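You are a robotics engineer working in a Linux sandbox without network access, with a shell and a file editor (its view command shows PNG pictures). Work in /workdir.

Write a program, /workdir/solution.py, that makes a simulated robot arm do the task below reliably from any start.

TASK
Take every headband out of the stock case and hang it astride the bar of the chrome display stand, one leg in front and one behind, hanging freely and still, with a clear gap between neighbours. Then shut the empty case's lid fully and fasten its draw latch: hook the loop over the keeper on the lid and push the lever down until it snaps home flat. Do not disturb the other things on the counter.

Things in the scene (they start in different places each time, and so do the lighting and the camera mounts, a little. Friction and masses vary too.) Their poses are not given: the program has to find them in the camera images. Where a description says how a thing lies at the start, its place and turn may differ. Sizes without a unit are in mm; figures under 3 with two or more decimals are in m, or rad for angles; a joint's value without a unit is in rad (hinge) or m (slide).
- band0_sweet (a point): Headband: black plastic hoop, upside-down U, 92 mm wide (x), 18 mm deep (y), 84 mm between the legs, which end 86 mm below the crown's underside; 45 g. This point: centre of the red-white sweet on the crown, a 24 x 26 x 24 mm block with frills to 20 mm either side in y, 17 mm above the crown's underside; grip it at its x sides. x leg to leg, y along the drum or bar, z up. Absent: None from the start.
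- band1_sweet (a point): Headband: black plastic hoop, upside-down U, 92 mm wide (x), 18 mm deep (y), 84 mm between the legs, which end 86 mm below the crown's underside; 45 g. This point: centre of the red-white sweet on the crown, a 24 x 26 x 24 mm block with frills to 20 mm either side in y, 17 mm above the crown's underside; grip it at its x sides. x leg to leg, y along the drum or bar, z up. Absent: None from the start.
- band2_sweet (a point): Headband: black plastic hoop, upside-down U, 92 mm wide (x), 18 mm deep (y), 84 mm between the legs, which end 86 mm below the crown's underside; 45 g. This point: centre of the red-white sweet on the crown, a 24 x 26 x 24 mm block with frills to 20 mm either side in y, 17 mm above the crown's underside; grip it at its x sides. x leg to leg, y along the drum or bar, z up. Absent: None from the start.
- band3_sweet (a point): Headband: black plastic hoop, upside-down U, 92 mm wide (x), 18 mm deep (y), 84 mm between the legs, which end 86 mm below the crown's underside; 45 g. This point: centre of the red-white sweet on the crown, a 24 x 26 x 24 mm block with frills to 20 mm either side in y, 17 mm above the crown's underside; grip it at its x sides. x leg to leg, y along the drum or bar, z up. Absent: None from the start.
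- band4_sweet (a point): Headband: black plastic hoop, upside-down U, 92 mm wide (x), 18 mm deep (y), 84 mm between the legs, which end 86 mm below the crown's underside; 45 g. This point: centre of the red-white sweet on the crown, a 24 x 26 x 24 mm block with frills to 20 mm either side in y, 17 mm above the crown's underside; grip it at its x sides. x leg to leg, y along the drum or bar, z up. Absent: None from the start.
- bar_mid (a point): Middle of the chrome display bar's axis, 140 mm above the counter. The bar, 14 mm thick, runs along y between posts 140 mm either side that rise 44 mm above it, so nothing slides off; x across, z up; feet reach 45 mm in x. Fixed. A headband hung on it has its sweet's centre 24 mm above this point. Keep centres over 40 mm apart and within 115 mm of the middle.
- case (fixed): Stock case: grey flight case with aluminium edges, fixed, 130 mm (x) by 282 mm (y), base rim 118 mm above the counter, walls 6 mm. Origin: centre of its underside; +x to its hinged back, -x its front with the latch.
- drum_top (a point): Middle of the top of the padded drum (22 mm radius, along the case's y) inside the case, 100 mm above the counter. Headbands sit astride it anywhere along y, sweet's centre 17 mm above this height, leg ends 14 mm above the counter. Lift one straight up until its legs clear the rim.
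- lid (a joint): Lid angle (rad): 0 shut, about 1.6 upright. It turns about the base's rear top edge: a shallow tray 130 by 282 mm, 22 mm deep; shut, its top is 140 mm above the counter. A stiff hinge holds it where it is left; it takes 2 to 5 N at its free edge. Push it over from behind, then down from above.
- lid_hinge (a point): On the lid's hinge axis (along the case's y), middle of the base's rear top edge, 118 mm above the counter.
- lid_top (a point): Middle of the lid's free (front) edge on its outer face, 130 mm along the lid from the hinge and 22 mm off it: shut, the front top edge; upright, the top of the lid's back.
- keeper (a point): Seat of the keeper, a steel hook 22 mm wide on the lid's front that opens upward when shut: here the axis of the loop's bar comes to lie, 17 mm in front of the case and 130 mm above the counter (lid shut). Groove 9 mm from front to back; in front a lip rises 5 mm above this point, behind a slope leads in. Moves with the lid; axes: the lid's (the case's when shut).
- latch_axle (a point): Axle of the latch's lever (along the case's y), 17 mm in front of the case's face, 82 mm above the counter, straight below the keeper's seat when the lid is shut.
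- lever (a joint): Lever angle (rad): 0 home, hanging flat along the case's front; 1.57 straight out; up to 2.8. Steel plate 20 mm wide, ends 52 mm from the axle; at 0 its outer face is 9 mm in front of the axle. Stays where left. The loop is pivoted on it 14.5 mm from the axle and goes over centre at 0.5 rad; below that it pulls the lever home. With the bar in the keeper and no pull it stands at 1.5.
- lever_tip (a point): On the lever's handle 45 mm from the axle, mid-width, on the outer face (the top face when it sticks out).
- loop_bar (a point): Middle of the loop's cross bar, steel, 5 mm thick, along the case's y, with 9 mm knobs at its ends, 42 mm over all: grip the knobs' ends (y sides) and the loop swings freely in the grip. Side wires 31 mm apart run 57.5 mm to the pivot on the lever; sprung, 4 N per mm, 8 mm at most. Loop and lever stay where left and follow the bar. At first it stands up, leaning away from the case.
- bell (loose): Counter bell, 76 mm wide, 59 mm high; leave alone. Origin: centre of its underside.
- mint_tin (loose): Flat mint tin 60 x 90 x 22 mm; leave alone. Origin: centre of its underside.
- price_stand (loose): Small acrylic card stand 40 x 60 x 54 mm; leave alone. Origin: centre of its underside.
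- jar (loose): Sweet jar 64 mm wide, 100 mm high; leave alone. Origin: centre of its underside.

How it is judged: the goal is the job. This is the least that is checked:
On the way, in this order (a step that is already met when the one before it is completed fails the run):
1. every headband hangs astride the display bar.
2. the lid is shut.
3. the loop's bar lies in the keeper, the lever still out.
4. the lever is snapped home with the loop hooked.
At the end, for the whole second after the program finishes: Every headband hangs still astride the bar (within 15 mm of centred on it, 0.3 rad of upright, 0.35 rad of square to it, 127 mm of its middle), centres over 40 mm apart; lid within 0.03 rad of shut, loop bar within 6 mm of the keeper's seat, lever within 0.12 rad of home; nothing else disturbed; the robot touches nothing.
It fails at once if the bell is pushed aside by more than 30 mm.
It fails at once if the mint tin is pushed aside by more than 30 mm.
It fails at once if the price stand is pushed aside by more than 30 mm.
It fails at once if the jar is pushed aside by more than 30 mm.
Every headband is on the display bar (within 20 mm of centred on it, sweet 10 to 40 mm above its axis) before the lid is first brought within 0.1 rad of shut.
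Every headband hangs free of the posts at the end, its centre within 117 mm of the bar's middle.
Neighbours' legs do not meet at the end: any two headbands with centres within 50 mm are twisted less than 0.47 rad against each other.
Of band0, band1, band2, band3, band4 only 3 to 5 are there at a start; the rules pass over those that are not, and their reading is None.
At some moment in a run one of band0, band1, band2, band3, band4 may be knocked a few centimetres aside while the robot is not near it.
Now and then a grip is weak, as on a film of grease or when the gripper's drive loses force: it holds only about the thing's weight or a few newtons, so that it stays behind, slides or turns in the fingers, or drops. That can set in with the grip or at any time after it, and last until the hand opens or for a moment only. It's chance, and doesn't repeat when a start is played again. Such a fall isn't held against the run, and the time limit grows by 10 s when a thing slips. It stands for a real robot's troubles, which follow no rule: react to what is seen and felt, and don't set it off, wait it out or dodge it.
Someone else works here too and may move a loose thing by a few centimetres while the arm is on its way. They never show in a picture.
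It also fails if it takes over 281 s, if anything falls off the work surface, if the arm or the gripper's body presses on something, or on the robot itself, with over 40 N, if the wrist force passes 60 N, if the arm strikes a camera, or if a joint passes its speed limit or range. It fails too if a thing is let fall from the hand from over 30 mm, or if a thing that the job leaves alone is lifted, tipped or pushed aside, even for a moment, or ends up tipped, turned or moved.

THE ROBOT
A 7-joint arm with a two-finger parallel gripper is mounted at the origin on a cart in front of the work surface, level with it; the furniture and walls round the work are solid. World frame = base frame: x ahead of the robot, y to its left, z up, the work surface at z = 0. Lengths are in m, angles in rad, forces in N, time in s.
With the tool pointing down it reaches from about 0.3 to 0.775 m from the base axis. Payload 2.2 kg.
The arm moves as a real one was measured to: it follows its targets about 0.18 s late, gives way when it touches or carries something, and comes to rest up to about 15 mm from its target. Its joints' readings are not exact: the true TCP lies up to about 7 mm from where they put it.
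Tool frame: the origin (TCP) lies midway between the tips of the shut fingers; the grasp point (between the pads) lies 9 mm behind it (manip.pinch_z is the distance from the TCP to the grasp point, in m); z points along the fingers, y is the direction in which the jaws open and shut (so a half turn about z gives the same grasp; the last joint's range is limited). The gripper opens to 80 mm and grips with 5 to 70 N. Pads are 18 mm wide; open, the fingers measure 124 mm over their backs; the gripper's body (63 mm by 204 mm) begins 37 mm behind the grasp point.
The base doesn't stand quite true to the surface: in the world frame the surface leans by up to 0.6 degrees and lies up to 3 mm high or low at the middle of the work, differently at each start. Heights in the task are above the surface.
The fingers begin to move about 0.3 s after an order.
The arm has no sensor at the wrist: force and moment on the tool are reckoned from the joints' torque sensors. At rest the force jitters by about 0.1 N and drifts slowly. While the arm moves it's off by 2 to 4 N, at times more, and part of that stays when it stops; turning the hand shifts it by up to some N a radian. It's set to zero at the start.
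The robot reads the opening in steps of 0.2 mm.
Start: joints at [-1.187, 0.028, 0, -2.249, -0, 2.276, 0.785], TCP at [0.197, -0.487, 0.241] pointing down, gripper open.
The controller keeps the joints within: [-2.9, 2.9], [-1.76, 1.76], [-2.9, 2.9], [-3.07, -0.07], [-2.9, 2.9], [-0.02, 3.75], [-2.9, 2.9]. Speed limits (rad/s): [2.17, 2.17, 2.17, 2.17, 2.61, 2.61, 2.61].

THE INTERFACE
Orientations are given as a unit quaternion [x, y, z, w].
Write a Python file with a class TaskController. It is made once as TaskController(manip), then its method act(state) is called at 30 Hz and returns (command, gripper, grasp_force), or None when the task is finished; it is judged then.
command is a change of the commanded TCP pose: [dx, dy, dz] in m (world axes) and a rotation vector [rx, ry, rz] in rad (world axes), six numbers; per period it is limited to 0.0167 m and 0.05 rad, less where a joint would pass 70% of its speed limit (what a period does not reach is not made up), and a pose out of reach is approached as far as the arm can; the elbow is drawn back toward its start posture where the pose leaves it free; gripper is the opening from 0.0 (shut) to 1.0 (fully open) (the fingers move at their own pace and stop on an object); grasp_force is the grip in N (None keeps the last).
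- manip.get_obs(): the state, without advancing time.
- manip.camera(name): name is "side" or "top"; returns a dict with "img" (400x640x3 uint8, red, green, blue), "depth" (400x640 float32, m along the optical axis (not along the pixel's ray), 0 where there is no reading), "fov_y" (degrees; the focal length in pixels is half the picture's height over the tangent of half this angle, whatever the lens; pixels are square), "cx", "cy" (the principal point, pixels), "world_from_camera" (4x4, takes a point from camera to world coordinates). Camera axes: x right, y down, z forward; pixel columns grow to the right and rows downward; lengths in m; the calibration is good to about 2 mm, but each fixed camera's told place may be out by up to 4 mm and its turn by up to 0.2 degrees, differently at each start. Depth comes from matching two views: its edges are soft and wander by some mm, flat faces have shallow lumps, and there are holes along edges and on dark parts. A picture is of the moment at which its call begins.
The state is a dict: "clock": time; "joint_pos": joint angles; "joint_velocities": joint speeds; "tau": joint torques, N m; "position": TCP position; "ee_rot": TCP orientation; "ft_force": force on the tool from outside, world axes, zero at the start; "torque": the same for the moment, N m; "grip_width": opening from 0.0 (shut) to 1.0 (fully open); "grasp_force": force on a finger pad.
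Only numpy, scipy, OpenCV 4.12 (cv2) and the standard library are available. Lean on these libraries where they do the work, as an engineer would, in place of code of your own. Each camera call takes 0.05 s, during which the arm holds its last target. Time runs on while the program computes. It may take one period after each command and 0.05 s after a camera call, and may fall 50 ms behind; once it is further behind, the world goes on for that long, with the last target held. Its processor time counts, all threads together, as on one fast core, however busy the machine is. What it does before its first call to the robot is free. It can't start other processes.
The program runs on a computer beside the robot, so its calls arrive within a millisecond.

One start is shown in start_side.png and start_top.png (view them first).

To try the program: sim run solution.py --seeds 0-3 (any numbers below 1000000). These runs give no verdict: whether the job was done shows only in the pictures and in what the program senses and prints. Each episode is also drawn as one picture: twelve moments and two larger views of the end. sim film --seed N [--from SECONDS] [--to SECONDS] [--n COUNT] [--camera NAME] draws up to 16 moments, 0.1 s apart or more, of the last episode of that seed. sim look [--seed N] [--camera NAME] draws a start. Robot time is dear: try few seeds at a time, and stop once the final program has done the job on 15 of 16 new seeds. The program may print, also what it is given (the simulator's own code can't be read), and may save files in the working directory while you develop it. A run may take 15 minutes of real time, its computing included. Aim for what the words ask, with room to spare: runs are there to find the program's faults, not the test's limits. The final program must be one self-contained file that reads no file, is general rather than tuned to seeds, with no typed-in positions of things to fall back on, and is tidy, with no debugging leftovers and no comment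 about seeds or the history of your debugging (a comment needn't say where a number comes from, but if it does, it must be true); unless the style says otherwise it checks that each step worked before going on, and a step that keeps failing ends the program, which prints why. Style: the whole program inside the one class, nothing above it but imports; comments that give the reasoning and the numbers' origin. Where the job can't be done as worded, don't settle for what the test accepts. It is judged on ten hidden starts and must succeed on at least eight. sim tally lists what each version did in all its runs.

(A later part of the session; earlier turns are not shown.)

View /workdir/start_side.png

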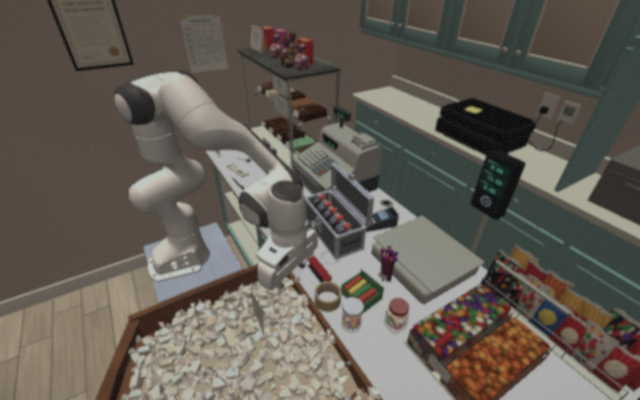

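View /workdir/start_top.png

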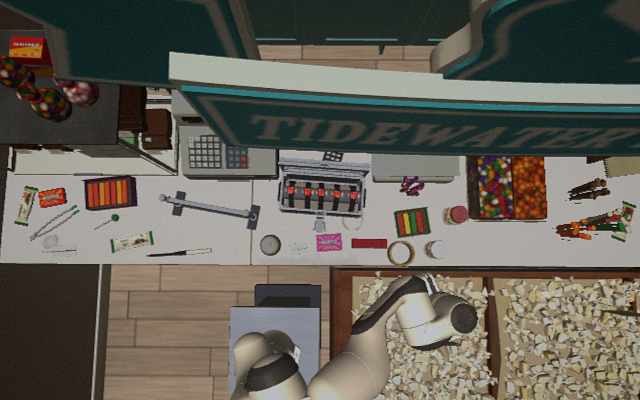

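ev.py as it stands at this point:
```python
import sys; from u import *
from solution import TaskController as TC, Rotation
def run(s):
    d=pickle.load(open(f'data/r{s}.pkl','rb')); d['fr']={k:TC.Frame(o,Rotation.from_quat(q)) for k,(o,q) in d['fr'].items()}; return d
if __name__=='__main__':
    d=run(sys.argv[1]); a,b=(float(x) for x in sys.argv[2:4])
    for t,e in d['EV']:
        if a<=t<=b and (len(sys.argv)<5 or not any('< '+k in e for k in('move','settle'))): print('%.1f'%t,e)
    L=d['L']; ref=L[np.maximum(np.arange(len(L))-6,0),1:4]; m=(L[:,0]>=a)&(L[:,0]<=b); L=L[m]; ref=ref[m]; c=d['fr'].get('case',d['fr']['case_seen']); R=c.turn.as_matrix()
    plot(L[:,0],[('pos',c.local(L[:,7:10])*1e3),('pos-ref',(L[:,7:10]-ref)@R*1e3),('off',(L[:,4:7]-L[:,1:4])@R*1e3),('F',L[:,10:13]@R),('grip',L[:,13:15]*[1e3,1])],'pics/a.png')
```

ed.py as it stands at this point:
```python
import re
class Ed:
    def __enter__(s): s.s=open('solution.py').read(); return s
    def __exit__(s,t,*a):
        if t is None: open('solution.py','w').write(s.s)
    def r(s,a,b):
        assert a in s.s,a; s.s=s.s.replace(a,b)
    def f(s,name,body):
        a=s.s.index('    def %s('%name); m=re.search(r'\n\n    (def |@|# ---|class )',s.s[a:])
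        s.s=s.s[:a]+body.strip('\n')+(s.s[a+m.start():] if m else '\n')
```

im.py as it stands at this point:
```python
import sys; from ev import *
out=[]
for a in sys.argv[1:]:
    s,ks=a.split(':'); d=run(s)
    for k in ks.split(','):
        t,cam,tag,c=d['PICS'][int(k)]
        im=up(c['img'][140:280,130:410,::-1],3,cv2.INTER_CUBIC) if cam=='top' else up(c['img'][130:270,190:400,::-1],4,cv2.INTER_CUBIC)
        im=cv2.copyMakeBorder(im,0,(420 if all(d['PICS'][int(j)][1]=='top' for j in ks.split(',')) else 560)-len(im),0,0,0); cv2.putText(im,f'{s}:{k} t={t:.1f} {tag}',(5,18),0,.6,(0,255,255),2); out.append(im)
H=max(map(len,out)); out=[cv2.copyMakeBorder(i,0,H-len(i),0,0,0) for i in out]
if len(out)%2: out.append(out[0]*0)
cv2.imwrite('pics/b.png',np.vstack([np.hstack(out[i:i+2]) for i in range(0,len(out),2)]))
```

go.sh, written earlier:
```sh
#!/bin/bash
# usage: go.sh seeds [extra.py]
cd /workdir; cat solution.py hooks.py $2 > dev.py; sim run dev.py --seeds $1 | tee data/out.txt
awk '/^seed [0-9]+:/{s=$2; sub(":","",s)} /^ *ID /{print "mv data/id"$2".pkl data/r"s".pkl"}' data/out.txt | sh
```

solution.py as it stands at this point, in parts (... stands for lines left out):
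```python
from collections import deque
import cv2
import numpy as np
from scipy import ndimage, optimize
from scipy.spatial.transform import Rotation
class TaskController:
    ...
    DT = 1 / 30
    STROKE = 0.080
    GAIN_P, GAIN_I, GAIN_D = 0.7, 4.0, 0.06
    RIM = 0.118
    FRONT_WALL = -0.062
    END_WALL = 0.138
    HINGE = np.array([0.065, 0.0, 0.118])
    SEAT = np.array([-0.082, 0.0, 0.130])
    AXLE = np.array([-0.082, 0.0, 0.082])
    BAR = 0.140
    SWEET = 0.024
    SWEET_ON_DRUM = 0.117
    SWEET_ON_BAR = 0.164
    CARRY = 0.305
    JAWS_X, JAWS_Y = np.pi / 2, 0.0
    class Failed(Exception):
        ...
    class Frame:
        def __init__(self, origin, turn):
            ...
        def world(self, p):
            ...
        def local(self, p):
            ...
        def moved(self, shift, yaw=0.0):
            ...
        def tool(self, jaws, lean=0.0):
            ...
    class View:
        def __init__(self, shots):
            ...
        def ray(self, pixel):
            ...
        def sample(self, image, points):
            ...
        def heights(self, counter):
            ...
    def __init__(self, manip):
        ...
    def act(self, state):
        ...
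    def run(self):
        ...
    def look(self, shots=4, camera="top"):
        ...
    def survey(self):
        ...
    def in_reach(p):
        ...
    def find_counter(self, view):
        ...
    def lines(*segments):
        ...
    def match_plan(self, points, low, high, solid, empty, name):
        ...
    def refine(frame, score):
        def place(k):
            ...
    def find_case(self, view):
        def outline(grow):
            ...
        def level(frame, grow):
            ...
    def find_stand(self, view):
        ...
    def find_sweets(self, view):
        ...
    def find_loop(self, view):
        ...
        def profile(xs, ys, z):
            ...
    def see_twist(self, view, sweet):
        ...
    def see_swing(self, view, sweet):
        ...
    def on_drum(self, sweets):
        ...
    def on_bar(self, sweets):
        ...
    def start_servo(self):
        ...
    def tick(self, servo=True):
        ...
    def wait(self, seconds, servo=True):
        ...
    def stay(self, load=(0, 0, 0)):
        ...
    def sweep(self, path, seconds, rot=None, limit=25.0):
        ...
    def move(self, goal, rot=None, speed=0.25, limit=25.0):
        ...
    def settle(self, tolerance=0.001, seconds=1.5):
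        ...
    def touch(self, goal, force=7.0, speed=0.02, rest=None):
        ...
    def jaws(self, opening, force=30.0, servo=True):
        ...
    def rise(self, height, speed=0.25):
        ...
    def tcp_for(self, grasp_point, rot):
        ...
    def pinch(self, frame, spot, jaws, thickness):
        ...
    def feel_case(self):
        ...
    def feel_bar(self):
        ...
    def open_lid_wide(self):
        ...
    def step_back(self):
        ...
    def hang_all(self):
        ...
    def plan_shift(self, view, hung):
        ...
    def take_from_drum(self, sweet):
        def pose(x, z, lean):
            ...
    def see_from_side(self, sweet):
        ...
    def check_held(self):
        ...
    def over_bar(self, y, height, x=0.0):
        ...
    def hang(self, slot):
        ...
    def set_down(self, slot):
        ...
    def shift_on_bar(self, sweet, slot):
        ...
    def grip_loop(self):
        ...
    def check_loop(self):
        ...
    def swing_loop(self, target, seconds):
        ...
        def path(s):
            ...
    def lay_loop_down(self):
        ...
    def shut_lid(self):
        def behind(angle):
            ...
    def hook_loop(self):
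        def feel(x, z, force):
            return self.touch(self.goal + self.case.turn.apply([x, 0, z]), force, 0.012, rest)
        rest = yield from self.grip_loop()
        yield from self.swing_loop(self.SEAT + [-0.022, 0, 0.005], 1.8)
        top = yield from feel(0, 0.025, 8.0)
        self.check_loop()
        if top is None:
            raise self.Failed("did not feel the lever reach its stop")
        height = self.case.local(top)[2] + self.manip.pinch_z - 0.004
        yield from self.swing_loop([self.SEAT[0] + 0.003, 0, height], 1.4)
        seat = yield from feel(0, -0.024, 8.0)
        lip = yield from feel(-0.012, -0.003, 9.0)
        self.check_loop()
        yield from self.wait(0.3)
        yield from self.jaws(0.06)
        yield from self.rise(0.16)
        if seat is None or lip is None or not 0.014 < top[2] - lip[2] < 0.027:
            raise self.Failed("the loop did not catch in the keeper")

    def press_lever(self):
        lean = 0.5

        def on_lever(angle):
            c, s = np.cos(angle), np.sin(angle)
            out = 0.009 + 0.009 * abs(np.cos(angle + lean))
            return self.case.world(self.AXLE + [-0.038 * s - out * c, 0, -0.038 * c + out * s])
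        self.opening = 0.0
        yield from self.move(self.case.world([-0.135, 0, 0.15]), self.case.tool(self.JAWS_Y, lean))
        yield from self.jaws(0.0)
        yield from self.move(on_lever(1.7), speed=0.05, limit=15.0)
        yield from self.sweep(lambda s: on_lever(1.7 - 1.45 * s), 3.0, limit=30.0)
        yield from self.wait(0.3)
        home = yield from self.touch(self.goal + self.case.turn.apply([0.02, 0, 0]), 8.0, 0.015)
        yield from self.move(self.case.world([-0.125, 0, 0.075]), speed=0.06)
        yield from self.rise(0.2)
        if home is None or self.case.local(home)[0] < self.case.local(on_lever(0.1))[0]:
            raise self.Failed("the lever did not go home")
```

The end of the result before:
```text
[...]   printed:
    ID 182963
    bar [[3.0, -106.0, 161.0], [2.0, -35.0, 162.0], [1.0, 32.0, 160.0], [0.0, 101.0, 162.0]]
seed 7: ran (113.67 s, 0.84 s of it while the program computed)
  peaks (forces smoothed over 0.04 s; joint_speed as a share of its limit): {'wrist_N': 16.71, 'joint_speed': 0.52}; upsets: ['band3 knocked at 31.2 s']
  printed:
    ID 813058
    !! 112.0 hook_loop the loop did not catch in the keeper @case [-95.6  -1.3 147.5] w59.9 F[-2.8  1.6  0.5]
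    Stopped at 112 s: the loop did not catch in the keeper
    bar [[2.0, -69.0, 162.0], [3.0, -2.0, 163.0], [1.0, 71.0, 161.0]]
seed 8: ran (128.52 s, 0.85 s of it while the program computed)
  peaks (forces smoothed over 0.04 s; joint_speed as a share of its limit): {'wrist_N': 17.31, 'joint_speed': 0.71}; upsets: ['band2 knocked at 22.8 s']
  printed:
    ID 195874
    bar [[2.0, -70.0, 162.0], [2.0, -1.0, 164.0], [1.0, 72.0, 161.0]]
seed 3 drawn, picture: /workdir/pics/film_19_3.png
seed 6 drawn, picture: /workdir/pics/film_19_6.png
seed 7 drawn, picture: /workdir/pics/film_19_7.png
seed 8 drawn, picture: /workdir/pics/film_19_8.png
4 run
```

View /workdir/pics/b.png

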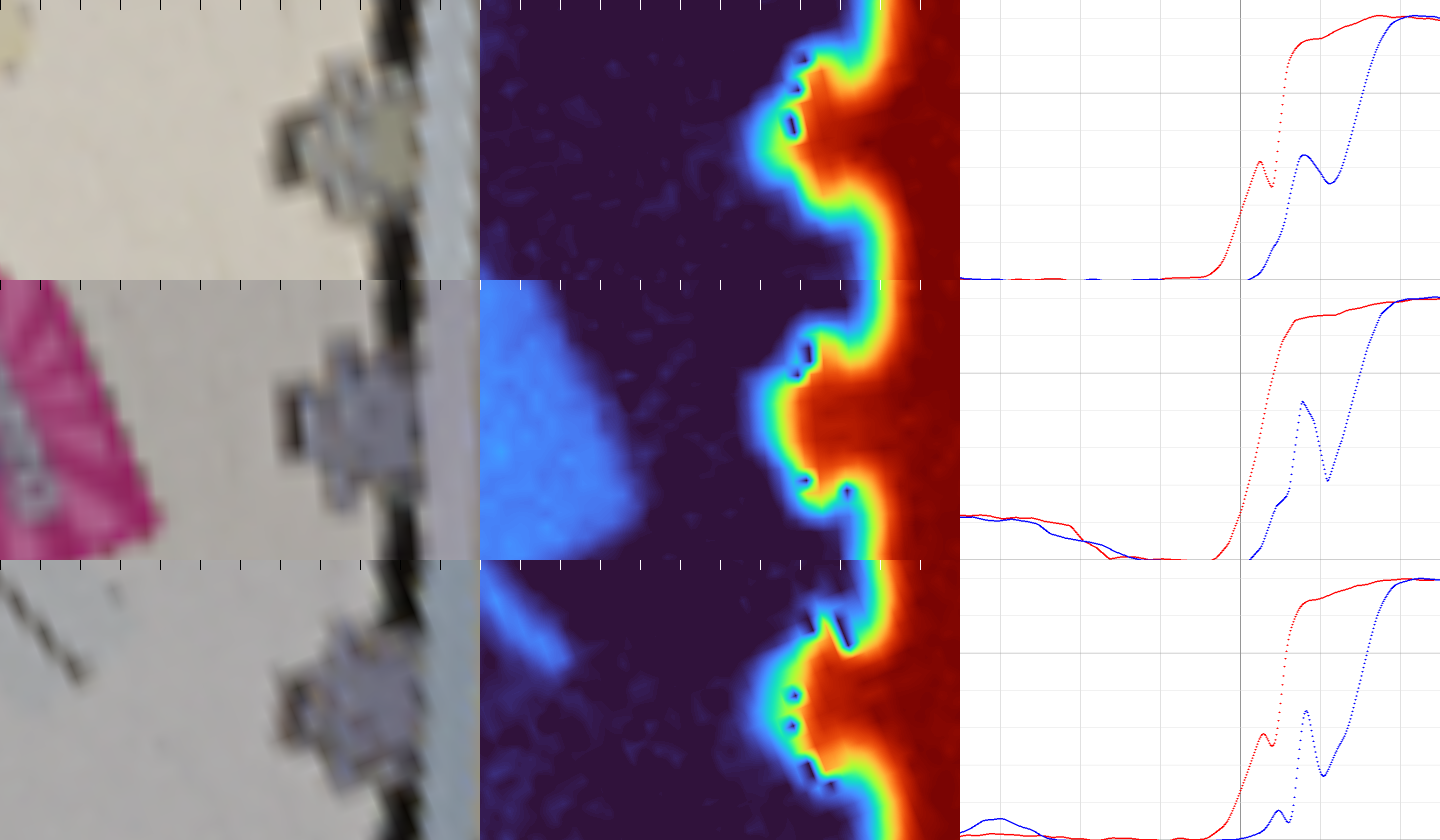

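```bash
cd /workdir; python3 - <<'E'
from ev import *
for s in (2,4,8):
    d=run(s); L=d['L']; t0=[t for t,e in d['EV'] if '> press_lever' in e][0]
    for r in L[L[:,0]>t0][::24]: print(s,round(r[0]-t0,1),np.round(r[7:10],3),np.round(r[18:25],2))
    M=L[L[:,0]<t0]; print(np.round(M[:,18:25].min(0),2),np.round(M[:,18:25].max(0),2))
E
python3 ev.py 7 0 24 | grep loop; for s in 3 6 8 7; do python3 ev.py $s 0 300 | sed -n '/> hook_loop/,/< press_lever/p' | grep -E "touch|< swing|< grip"; done; python3 ev.py 7 100 113 >/dev/null; sim film --seed 2 --from 116 --to 128 --n 8
```

View /workdir/pics/a.png

```text
2 0.0 [ 0.487 -0.155  0.149] [-0.31  0.16 -0.   -2.36  0.02  2.52  0.73]
2 0.8 [ 0.436 -0.141  0.151] [-0.02  0.   -0.19 -2.79  0.43  3.22  0.42]
2 1.6 [ 0.433 -0.148  0.154] [ 1.07 -0.01 -1.38 -2.82  0.07  3.29  0.65]
2 2.4 [ 0.445 -0.143  0.139] [ 2.03 -0.13 -2.26 -2.78  0.4   3.39  0.39]
2 3.2 [ 0.448 -0.144  0.091] [ 2.17 -0.37 -2.38 -2.72  0.56  3.57  0.17]
2 4.0 [ 0.453 -0.145  0.066] [ 2.22 -0.48 -2.44 -2.68  0.56  3.64  0.13]
2 4.8 [ 0.46  -0.148  0.052] [ 2.25 -0.54 -2.47 -2.63  0.56  3.66  0.11]
2 5.6 [ 0.463 -0.148  0.05 ] [ 2.26 -0.55 -2.48 -2.62  0.56  3.66  0.11]
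2 6.4 [ 0.472 -0.151  0.051] [ 2.29 -0.55 -2.5  -2.59  0.58  3.65  0.1 ]
2 7.2 [ 0.453 -0.147  0.072] [ 2.19 -0.47 -2.4  -2.68  0.59  3.63  0.1 ]
2 8.0 [ 0.446 -0.142  0.159] [ 1.6  -0.09 -1.79 -2.78  0.55  3.34  0.27]
2 8.8 [ 0.438 -0.141  0.172] [ 0.54 -0.05 -0.69 -2.77  0.8   3.27  0.09]
2 9.6 [ 0.389 -0.074  0.197] [-0.21 -0.35  0.05 -2.92  0.14  2.89  0.07]
2 10.4 [ 0.307 -0.001  0.24 ] [ 0.01 -0.74 -0.02 -2.98 -0.01  2.32 -0.55]
[-1.19 -0.74 -0.54 -2.91 -0.26  1.9  -1.46] [ 0.59  0.63  0.38 -1.29  0.56  3.06  2.5 ]
4 0.0 [ 0.479 -0.176  0.146] [-0.35  0.17 -0.   -2.36 -0.01  2.52  0.55]
4 0.8 [ 0.433 -0.169  0.155] [-0.29 -0.    0.03 -2.7   0.79  3.05 -0.15]
4 1.6 [ 0.432 -0.168  0.14 ] [-0.22  0.08  0.02 -2.58  1.64  3.09 -0.95]
4 2.4 [ 0.447 -0.173  0.105] [-0.11  0.22 -0.11 -2.45  1.94  3.07 -1.25]
4 3.2 [ 0.44  -0.17   0.091] [-0.    0.26 -0.23 -2.45  2.05  3.02 -1.34]
4 4.0 [ 0.445 -0.171  0.069] [ 0.12  0.34 -0.35 -2.42  2.12  2.96 -1.39]
4 4.8 [ 0.453 -0.174  0.056] [ 0.19  0.41 -0.42 -2.39  2.14  2.92 -1.39]
4 5.6 [ 0.457 -0.173  0.055] [ 0.23  0.42 -0.46 -2.38  2.14  2.91 -1.35]
4 6.4 [ 0.462 -0.173  0.055] [ 0.23  0.43 -0.46 -2.37  2.09  2.91 -1.3 ]
4 7.2 [ 0.437 -0.172  0.09 ] [ 0.27  0.28 -0.5  -2.48  2.04  2.96 -1.3 ]
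4 8.0 [ 0.437 -0.169  0.199] [ 0.06 -0.13 -0.32 -2.73  0.83  3.08 -0.2 ]
4 8.8 [ 0.421 -0.143  0.231] [-0.23 -0.3  -0.09 -2.8   0.34  2.89  0.05]
4 9.6 [ 0.334 -0.034  0.247] [-0.11 -0.65  0.01 -2.91  0.02  2.38 -0.41]
[-1.19 -0.73 -0.43 -2.91 -0.21  1.91 -1.54] [ 0.6   0.6   0.35 -1.34  0.54  3.06  2.34]
8 0.0 [ 0.456 -0.142  0.151] [-0.29  0.08 -0.01 -2.47 -0.    2.54  0.69]
8 0.8 [ 0.408 -0.132  0.155] [ 0.07 -0.09 -0.3  -2.87  0.4   3.2   0.36]
8 1.6 [ 0.405 -0.13   0.144] [ 1.03 -0.11 -1.35 -2.93  0.11  3.39  0.52]
8 2.4 [ 0.417 -0.132  0.116] [ 1.9  -0.22 -2.15 -2.86  0.37  3.5   0.3 ]
8 3.2 [ 0.42  -0.133  0.09 ] [ 2.03 -0.36 -2.28 -2.82  0.45  3.61  0.18]
8 4.0 [ 0.421 -0.134  0.067] [ 2.12 -0.46 -2.37 -2.79  0.45  3.68  0.15]
8 4.8 [ 0.428 -0.136  0.052] [ 2.18 -0.51 -2.43 -2.75  0.45  3.7   0.14]
8 5.6 [ 0.432 -0.136  0.051] [ 2.19 -0.52 -2.45 -2.73  0.45  3.7   0.13]
8 6.4 [ 0.441 -0.138  0.051] [ 2.21 -0.53 -2.46 -2.71  0.45  3.69  0.13]
8 7.2 [ 0.44  -0.137  0.057] [ 2.2  -0.5  -2.44 -2.72  0.45  3.67  0.13]
8 8.0 [ 0.419 -0.13   0.102] [ 1.97 -0.3  -2.22 -2.85  0.38  3.57  0.26]
8 8.8 [ 0.411 -0.132  0.149] [ 0.85 -0.08 -1.14 -2.91  0.15  3.37  0.54]
8 9.6 [ 0.412 -0.124  0.197] [-0.07 -0.24 -0.19 -2.9   0.29  3.13  0.33]
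8 10.4 [ 0.353 -0.057  0.24 ] [-0.1  -0.6  -0.1  -2.93  0.01  2.55 -0.11]
8 11.2 [ 0.31  -0.001  0.249] [ 0.09 -0.7  -0.09 -2.9  -0.09  2.22 -0.5 ]
[-1.19 -0.72 -0.45 -2.91 -0.22  1.98 -1.57] [ 0.55  0.51  0.35 -1.5   0.6   3.11  2.48]
0.0 = find_loop [-0.128  0.     0.119]
14.9 > lay_loop_down
14.9   > grip_loop
19.6   < grip_loop  @case [-128.2   -3.   110.6] w41.5 F[-3.2 -0.5 -0.9]
19.6   > swing_loop [-0.142, 0, 0.106] 1.2
21.4   < swing_loop  @case [-140.9   -0.3   96.5] w41.5 F[ 0.9 -1.5  1.5]
22.8 < lay_loop_down  @case [-142.3    0.7  160.4] w59.9 F[-2.8  0.5 -0.1]
119.4   < grip_loop  @case [-140.7   -0.7   96.5] w41.5 F[-2.4 -0.3 -0.7]
122.0   < swing_loop  @case [-104.    -1.   128.3] w41.5 F[-6.3 -0.9 -1.4]
124.2   < touch [ 0.4327 -0.2135  0.1416] @case [-102.5   -1.2  140.8] w41.5 F[-0.3 -1.3 -5.9]
125.7   < swing_loop  @case [-78.3  -1.4 138.9] w41.5 F[-5.2  0.2 -0. ]
127.6   < touch [ 0.4554 -0.2136  0.1215] @case [-79.   -1.3 121.8] w41.5 F[-4.6  0.4  0.7]
129.4   < touch [ 0.4509 -0.2132  0.1213] @case [-82.9  -0.6 121.8] w41.5 F[ 2.7 -0.8 -2. ]
137.8   < touch [ 0.4343 -0.2123  0.0485] @case [-101.2   -0.3   49.1] w0.5 F[-5.1  0.2 -2.1]
120.0   < grip_loop  @case [-141.6   -1.    97.4] w41.5 F[-9.1 -0.7  1.4]
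122.6   < swing_loop  @case [-104.5   -1.4  128. ] w41.5 F[-8.9 -1.8 -0.6]
124.6   < touch [ 0.4414 -0.2364  0.1453] @case [-102.3   -1.7  138.8] w41.5 F[-7.4 -2.1 -3.7]
126.1   < swing_loop  @case [-78.5  -1.8 136.7] w41.5 F[-10.5  -0.4   2.4]
127.9   < touch [ 0.4636 -0.2305  0.1305] @case [-78.6  -1.8 125.5] w41.5 F[-9.6 -0.4  3.7]
129.8   < touch [ 0.4576 -0.2318  0.1294] @case [-84.1  -1.1 124.3] w41.5 F[-3.  -1.3  0.4]
138.3   < touch [ 0.4415 -0.2348  0.0543] @case [-100.9   -0.2   48.7] w0.5 F[-9.8  0.2  0.9]
104.0   < grip_loop  @case [-140.2   -0.4   96.1] w41.5 F[5.  0.9 0.5]
106.6   < swing_loop  @case [-103.8   -1.   128.4] w41.5 F[ 2.8  2.  -1. ]
108.9   < touch [ 0.4361 -0.138   0.1443] @case [-102.6   -1.3  139.9] w41.5 F[ 8.6  1.4 -4.1]
110.4   < swing_loop  @case [-78.6  -1.6 138. ] w41.5 F[ 3.7  2.8 -0.5]
111.9   < touch [ 0.4597 -0.1434  0.1288] @case [-78.3  -1.4 126.3] w41.5 F[3.7 2.4 2.5]
113.8   < touch [ 0.4533 -0.1418  0.1281] @case [-84.4  -1.  125.9] w41.5 F[10.2  2.6  0.7]
122.1   < touch [ 0.4413 -0.1382  0.0513] @case [-97.5   0.2  49.8] w0.5 F[3.1 3.8 0.3]
101.4   < grip_loop  @case [-140.5   -0.5   95.9] w41.5 F[-4.3  2.4  2.3]
104.0   < swing_loop  @case [-104.    -1.   128.5] w41.5 F[-6.7 -0.1  0.5]
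105.9   < touch [ 0.45   -0.142   0.1439] @case [-102.2   -1.1  138.5] w41.5 F[-1.1 -0.9 -3.3]
107.4   < swing_loop  @case [-78.6  -1.6 136. ] w41.5 F[-4.4  2.1  2. ]
108.8   < touch [ 0.4728 -0.1441  0.1302] @case [-78.7  -1.5 126.5] w41.5 F[-5.5  0.1  2.4]
110.6   < touch [ 0.4632 -0.143   0.13  ] @case [-96.3  -1.1 125. ] w41.5 F[-0.6 -0.8  4.2]
picture: /workdir/pics/part_1_2.png
```

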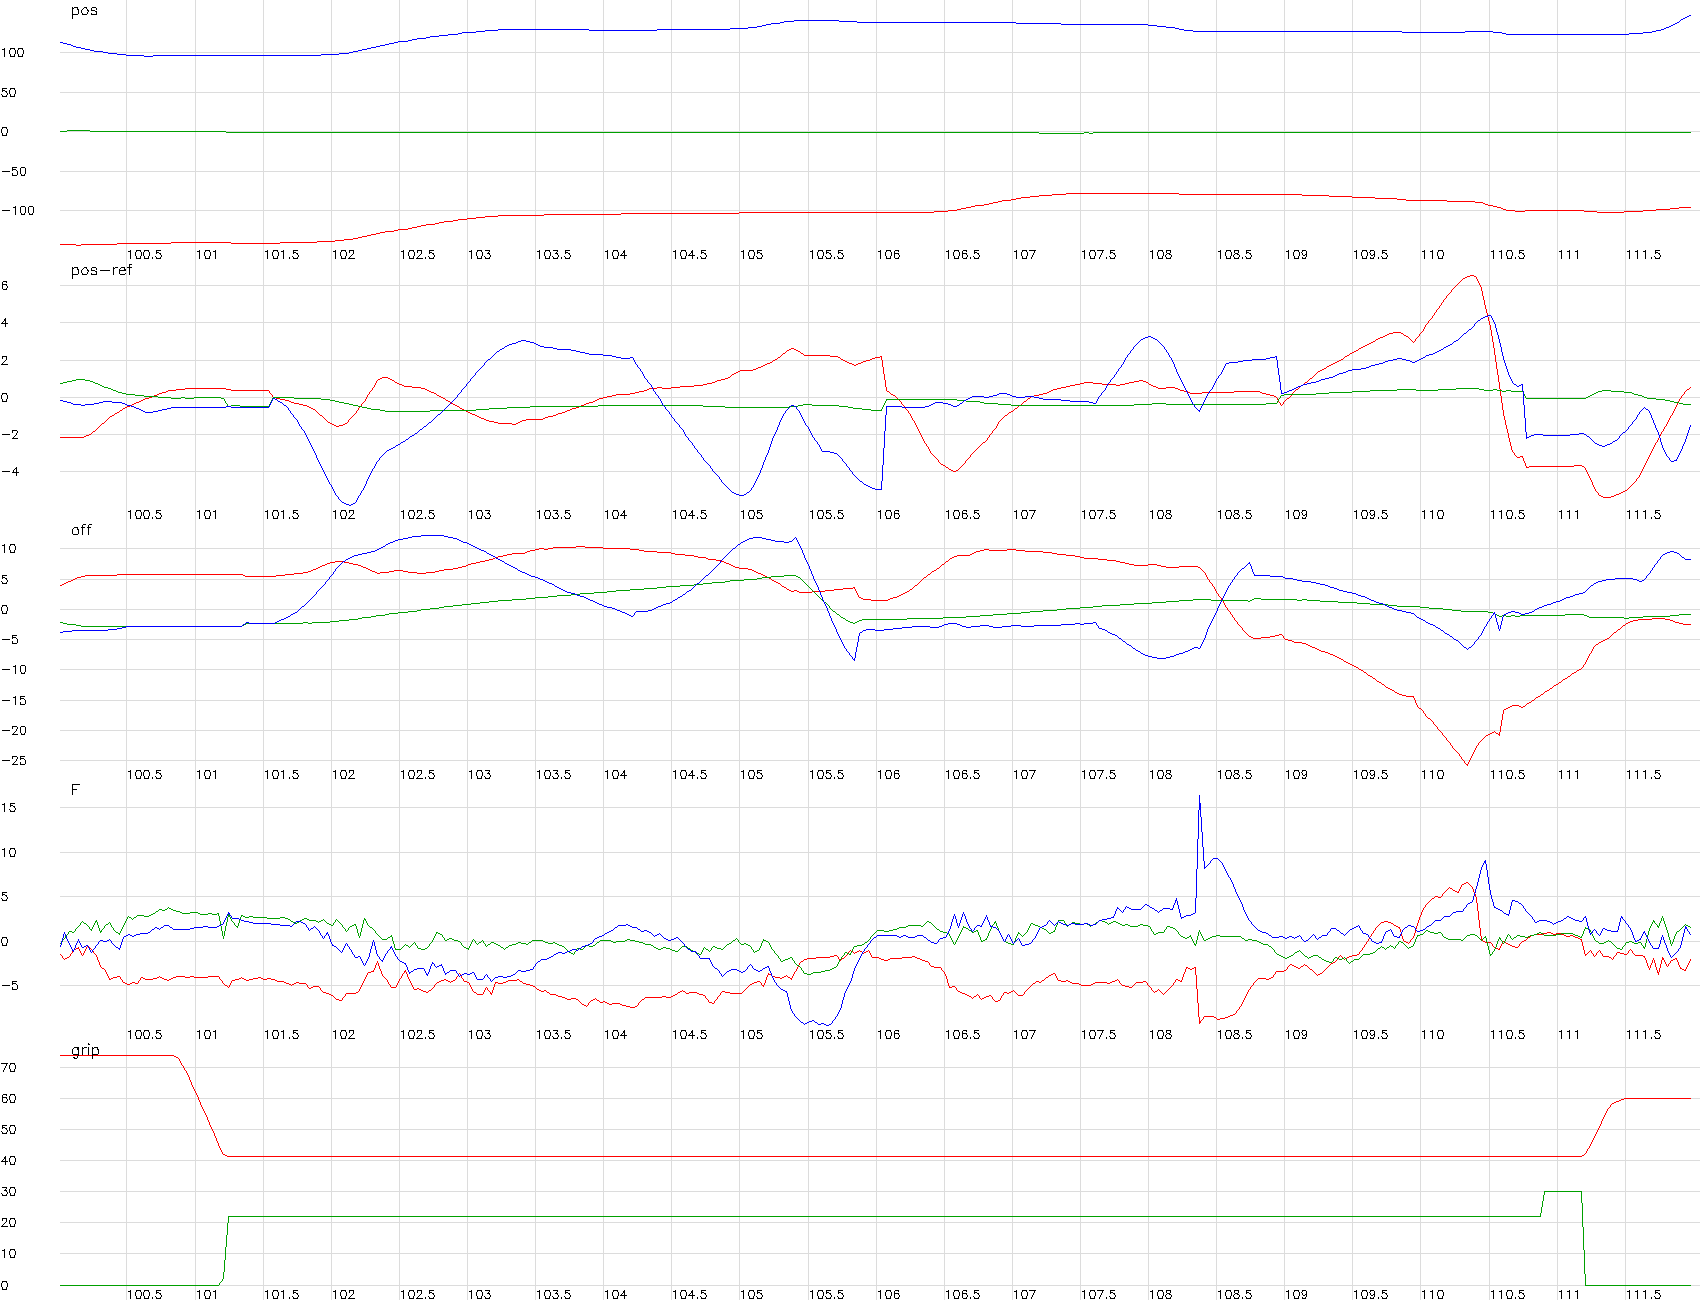

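```bash
cd /workdir; python3 - <<'E'
from ed import Ed
with Ed() as e:
    e.r("self.SEAT[0] + 0.003, 0, height","self.SEAT[0] + 0.002, 0, height")
    e.r('''        seat = yield from feel(0, -0.024, 8.0)
        lip = yield from feel(-0.012, -0.003, 9.0)
''','''        yield from feel(0, -0.024, 8.0)
        yield from feel(-0.008, -0.012, 12.0)
        lip = yield from feel(-0.010, -0.004, 9.0)
''')
    e.r("if seat is None or lip is None or not 0.014","if lip is None or not 0.015")
    e.r("lean = 0.5\n","lean = 0.28\n"); e.r("-0.038 * s - out * c, 0, -0.038 * c","-0.041 * s - out * c, 0, -0.041 * c")
    e.r("[-0.135, 0, 0.15]","[-0.128, 0, 0.15]"); e.r("[-0.125, 0, 0.075]","[-0.118, 0, 0.07]")
E
cat > x.py <<'E'
def hang(s,slot):
    s.nd=getattr(s,'nd',0)+1
    start=s.goal; end,rot=s.over_bar(slot,s.CARRY); ydrop=[.2,.1,.02,-.06,-.13][s.nd-1]
    for c in s.move(end,rot):
        if s.goal[1]>ydrop-.04: s.opening=.028
        yield c
    yield from s.wait(.6)
def hang_all(s):
    yield from s.step_back(); stock=s.on_drum(s.find_sweets(s.look()))
    for k in stock[::-1]:
        yield from s.take_from_drum(k); yield from s.hang(.1); yield from s.step_back(); s.look(tag='drop')
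    raise s.Failed('test over')
TaskController.hang=hang; TaskController.hang_all=hang_all
E
./go.sh 0,4 x.py; ./go.sh 7,9;  for s in 7 9; do python3 ev.py $s 0 300 | sed -n '/> hook_loop/,/< press_lever/p' | grep -E "touch"; python3 -c "
from ev import *
L=run($s)['L']; print(np.round(L[:,18:25].min(0),2),np.round(L[:,18:25].max(0),2))"; done;  python3 ev.py 0 0 300 | grep drop; python3 ev.py 4 0 300 | grep drop
```

```text
seed 0: ran (109.54 s, 0.84 s of it while the program computed)
  peaks (forces smoothed over 0.04 s; joint_speed as a share of its limit): {'wrist_N': 16.83, 'joint_speed': 0.52}; upsets: ['band1 knocked at 49.5 s']
  printed:
    ID 485432
    Stopped at 108 s: test over
    bar [[8.0, -66.0, 162.0], [6.0, 40.0, 160.0]]
seed 4: ran (96.63 s, 0.9 s of it while the program computed)
  peaks (forces smoothed over 0.04 s; joint_speed as a share of its limit): {'wrist_N': 17.75, 'joint_speed': 0.51}
  printed:
    ID 610714
    Stopped at 95 s: test over
    bar [[1.0, -27.0, 160.0]]
seed 0 drawn, picture: /workdir/pics/film_21_0.png
seed 4 drawn, picture: /workdir/pics/film_21_4.png
2 run
seed 7: ran (126.79 s, 0.99 s of it while the program computed)
  peaks (forces smoothed over 0.04 s; joint_speed as a share of its limit): {'wrist_N': 16.72, 'joint_speed': 0.52}; upsets: ['band3 knocked at 31.2 s']
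  printed:
    ID 813058
    bar [[3.0, -69.0, 162.0], [2.0, 1.0, 161.0], [2.0, 72.0, 162.0]]
seed 9: ran (155.56 s, 0.76 s of it while the program computed)
  peaks (forces smoothed over 0.04 s; joint_speed as a share of its limit): {'wrist_N': 17.61, 'joint_speed': 0.53}; upsets: ['band3 knocked at 40.5 s']
  printed:
    ID 361825
    !! 46.5 take_from_drum the sweet is not in the jaws (they are 0 mm apart) @case [-14.9  55.6 109.4] w0.5 F[-5.3  2.4 -2.1]
    bar [[4.0, -103.0, 162.0], [4.0, -35.0, 163.0], [2.0, 36.0, 161.0], [2.0, 105.0, 161.0]]
seed 7 drawn, picture: /workdir/pics/film_23_7.png
seed 9 drawn, picture: /workdir/pics/film_23_9.png
2 run
105.8   < touch [ 0.4499 -0.142   0.1437] @case [-102.1   -1.1  138.5] w41.5 F[-2.2  0.2 -3.4]
108.8   < touch [ 0.4715 -0.1441  0.1293] @case [-80.1  -1.5 125.7] w41.5 F[-5.3  0.4  2.7]
110.9   < touch [ 0.4672 -0.1433  0.1227] @case [-86.2  -1.1 119.4] w41.5 F[ 2.  -0.6  1.7]
112.3   < touch [ 0.4647 -0.1431  0.1232] @case [-86.6  -1.2 119.8] w41.5 F[2.4 1.  0.3]
120.7   < touch [ 0.4543 -0.1408  0.0502] @case [-98.5   0.2  47. ] w0.5 F[-6.4  1.4 -1.2]
[-1.19 -0.72 -0.31 -2.91 -0.15  1.98 -1.43] [ 0.49  0.52  0.53 -1.48  0.75  3.25  2.32]
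134.1   < touch [ 0.4579 -0.2125  0.1433] @case [-102.9   -1.3  139.1] w41.5 F[ 1.   1.5 -5.2]
137.6   < touch [ 0.4812 -0.2117  0.1274] @case [-79.5  -1.5 125.2] w41.5 F[-2.7  3.1  1.7]
139.5   < touch [ 0.475  -0.2118  0.1212] @case [-84.9  -1.2 119.4] w41.5 F[2.1 3.7 1. ]
141.1   < touch [ 0.4746 -0.2116  0.1214] @case [-85.   -1.8 119.6] w41.5 F[ 1.5  0.7 -2.2]
149.6   < touch [ 0.4615 -0.2112  0.0485] @case [-98.5   0.7  47. ] w0.5 F[-4.3  3.6 -2.8]
[-1.19 -0.72 -0.49 -2.91 -0.22  1.94 -1.85] [ 0.59  0.57  0.42 -1.4   0.7   3.13  2.08]
53.9 look 4 top drop
66.8 look 7 top drop
80.1 look 10 top drop
93.8 look 13 top drop
107.6 look 16 top drop
53.9 look 4 top drop
67.1 look 7 top drop
80.8 look 10 top drop
94.7 look 13 top drop
```

```bash
cd /workdir; python3 ev.py 9 38 51 q | grep -E "drum|side"; python3 im.py 0:7,10,13,16 4:4,7,10,13
```

View /workdir/pics/b.png

```text
40.3   = on_drum [[-0.0016 -0.1089  0.1148] [-0.0004 -0.0517  0.1146] [-0.0001  0.0004  0.1141] [ 0.0019  0.0555  0.1125]]
40.3   > take_from_drum [0.0019 0.0555 0.1125]
40.3     look 2 side 
40.3     = see_from_side sum 332 diff 0.00
42.2     look 3 side 
42.2     = see_from_side sum 383 diff 0.37
46.5   !! take_from_drum the sweet is not in the jaws (they are 0 mm apart) @case [-14.9  55.6 109.4] w0.5 F[-5.3  2.4 -2.1]
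50.0   = on_drum [[-0.0015 -0.1089  0.1141] [-0.0002 -0.0516  0.1151] [ 0.      0.0004  0.1132] [ 0.0012  0.0759  0.1142]]
50.0   > take_from_drum [0.0012 0.0759 0.1142]
50.0     look 5 side 
50.0     = see_from_side sum 1358 diff 4.00
```

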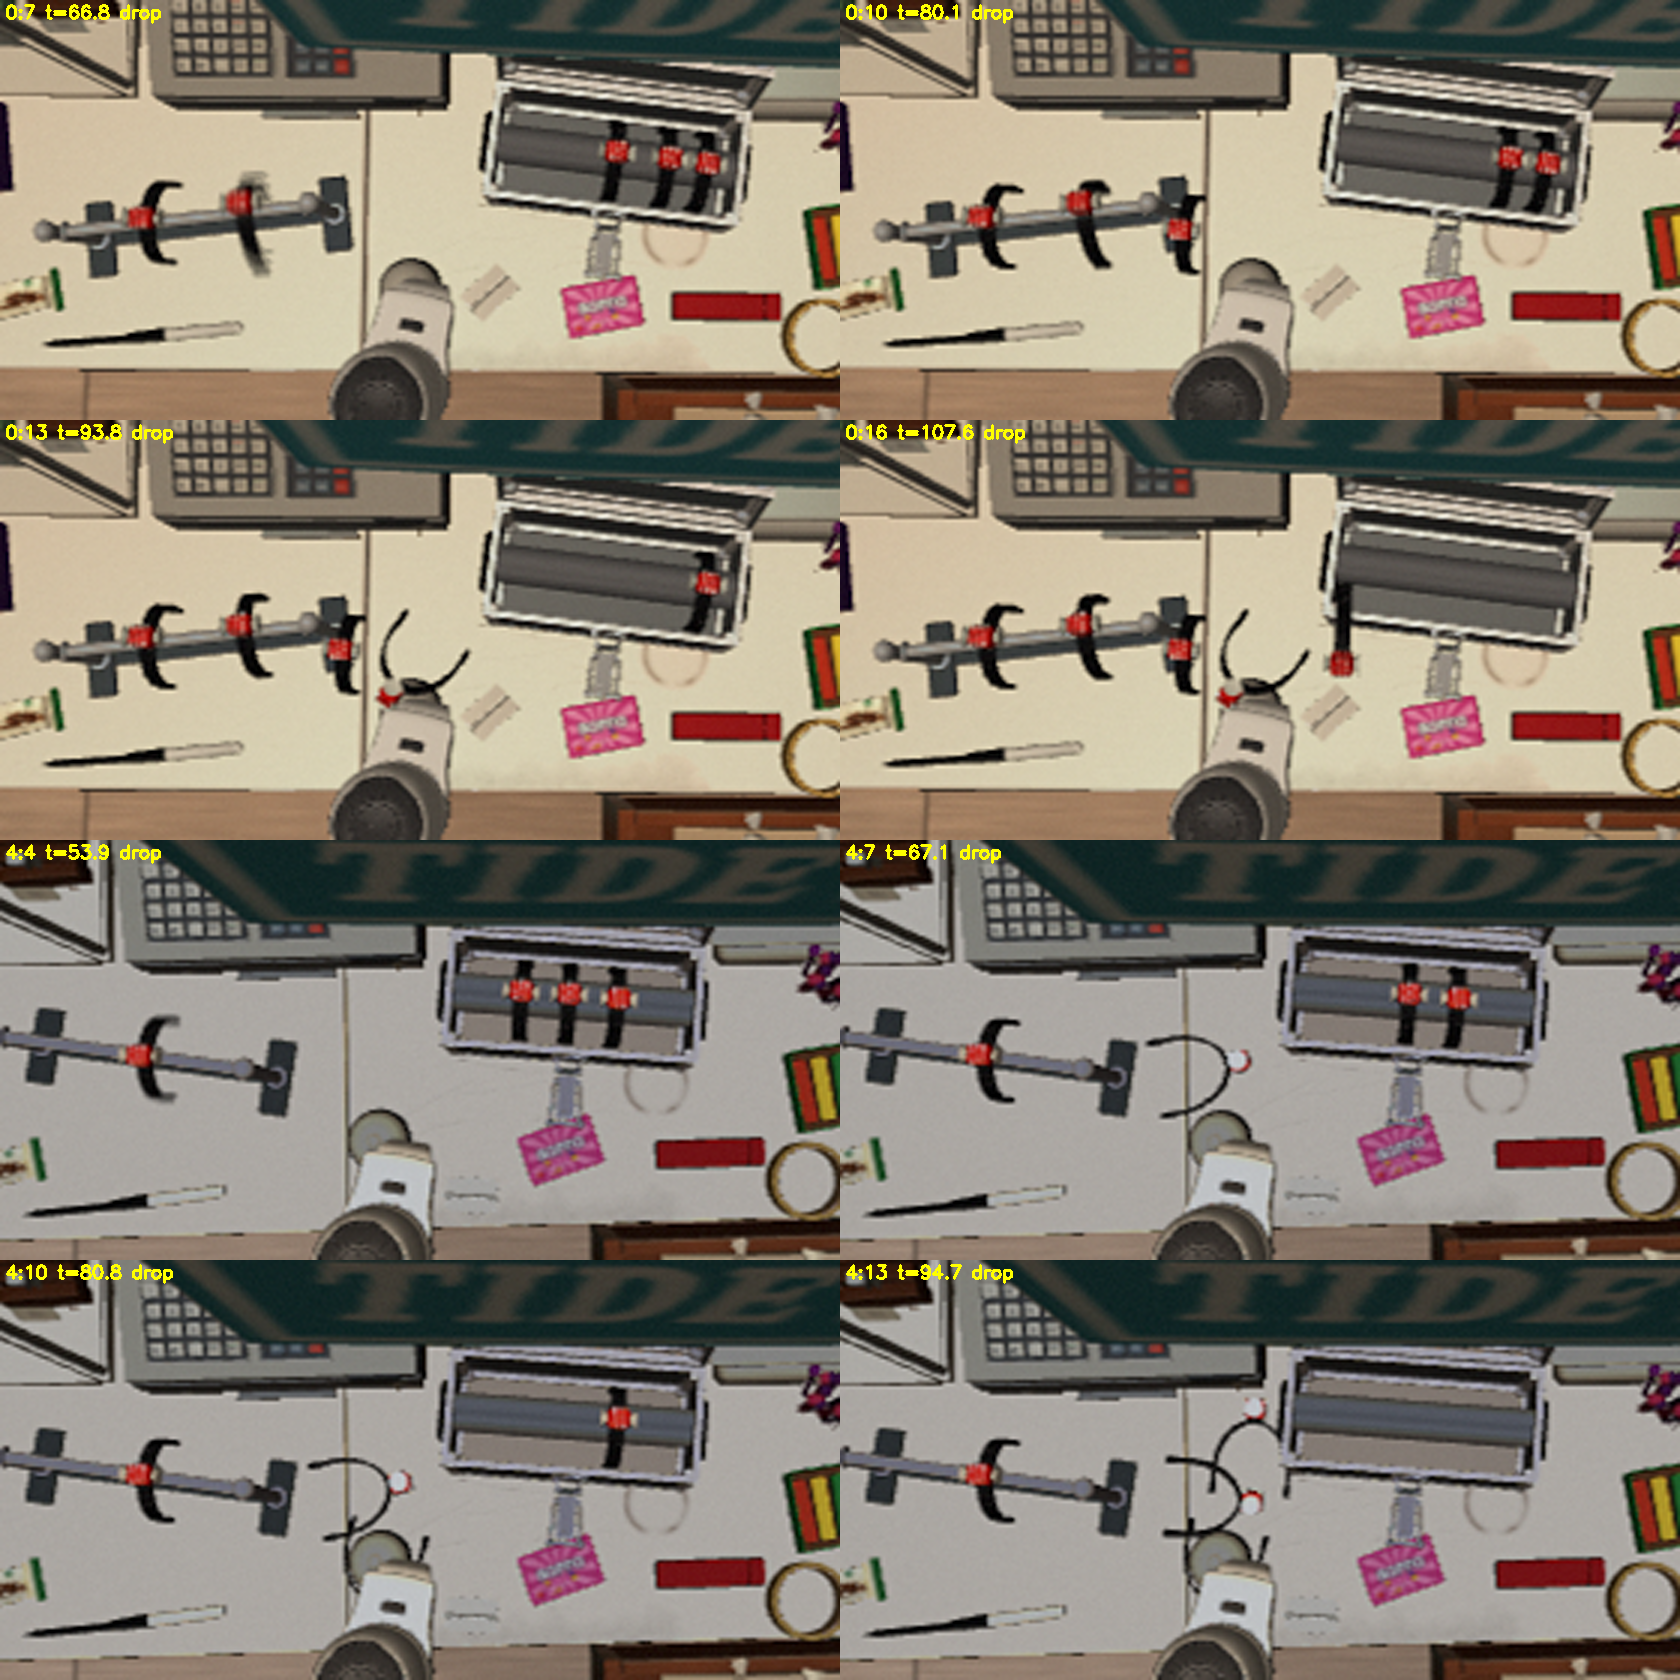

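```bash
cd /workdir; cp data/r0.pkl data/rd0.pkl; cp data/r4.pkl data/rd4.pkl; python3 - <<'E'
from ev import *
d=run('d4'); c=d['fr']['counter']; v0=TC.View([d['PICS'][0][3]]); v=TC.View([d['PICS'][7][3]])
dark=np.clip(1-v.rgb[...,0]/(v0.rgb[...,0]+1),0,1)
t=np.linspace(-1,1,61)
def U(a,b):
    s=t*(np.pi/2+.35); k=np.clip(s,-np.pi/2,np.pi/2)
    return np.c_[a*np.sin(k),-.015-b*(1-np.cos(k))-(abs(s)-abs(k))/.35*(.088-b),t*0+.012]
p=v.points[213,263]; best=None
for yaw in(2.7,2.9,3.1):
    r=optimize.minimize(lambda k:-v.sample(ndimage.gaussian_filter(dark,.8),c.moved([k[0],k[1],0],k[2]).world(U(k[3],k[4]))).mean(),[p[0],p[1],yaw,.044,.06],method='Nelder-Mead',options=dict(initial_simplex=np.array([p[0],p[1],yaw,.044,.06])+np.vstack([np.zeros(5),np.diag([.003,.003,.1,.003,.01])]))); print(r.x,r.fun)
    if best is None or r.fun<best.fun: best=r
k=best.x; f=c.moved([k[0],k[1],0],k[2]); X,Y=np.meshgrid(np.arange(-.07,.07,.00025),np.arange(.03,-.12,-.00025)); W=f.world(np.dstack([X,Y,X*0+.012]))
im=np.dstack([v.sample(v.rgb[...,j],W) for j in(2,1,0)]).astype(np.uint8)
for q in np.vstack([U(k[3],k[4]),[0,0,0]]): cv2.circle(im,(int((q[0]+.07)*4000),int((.03-q[1])*4000)),2,(0,255,0),-1)
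cv2.imwrite('pics/b.png',np.hstack([im,col(v.sample(v.heights(c),W),0,.05)]))
E
```

View /workdir/pics/b.png

```text
[0.49572426 0.02737276 3.32682411 0.04444466 0.06963523] -0.5020736197152014
[0.49558372 0.02734621 3.32483635 0.04446992 0.0708101 ] -0.5023717595494058
[0.49552057 0.02733676 3.32395162 0.04442551 0.0706514 ] -0.502389099857557
```

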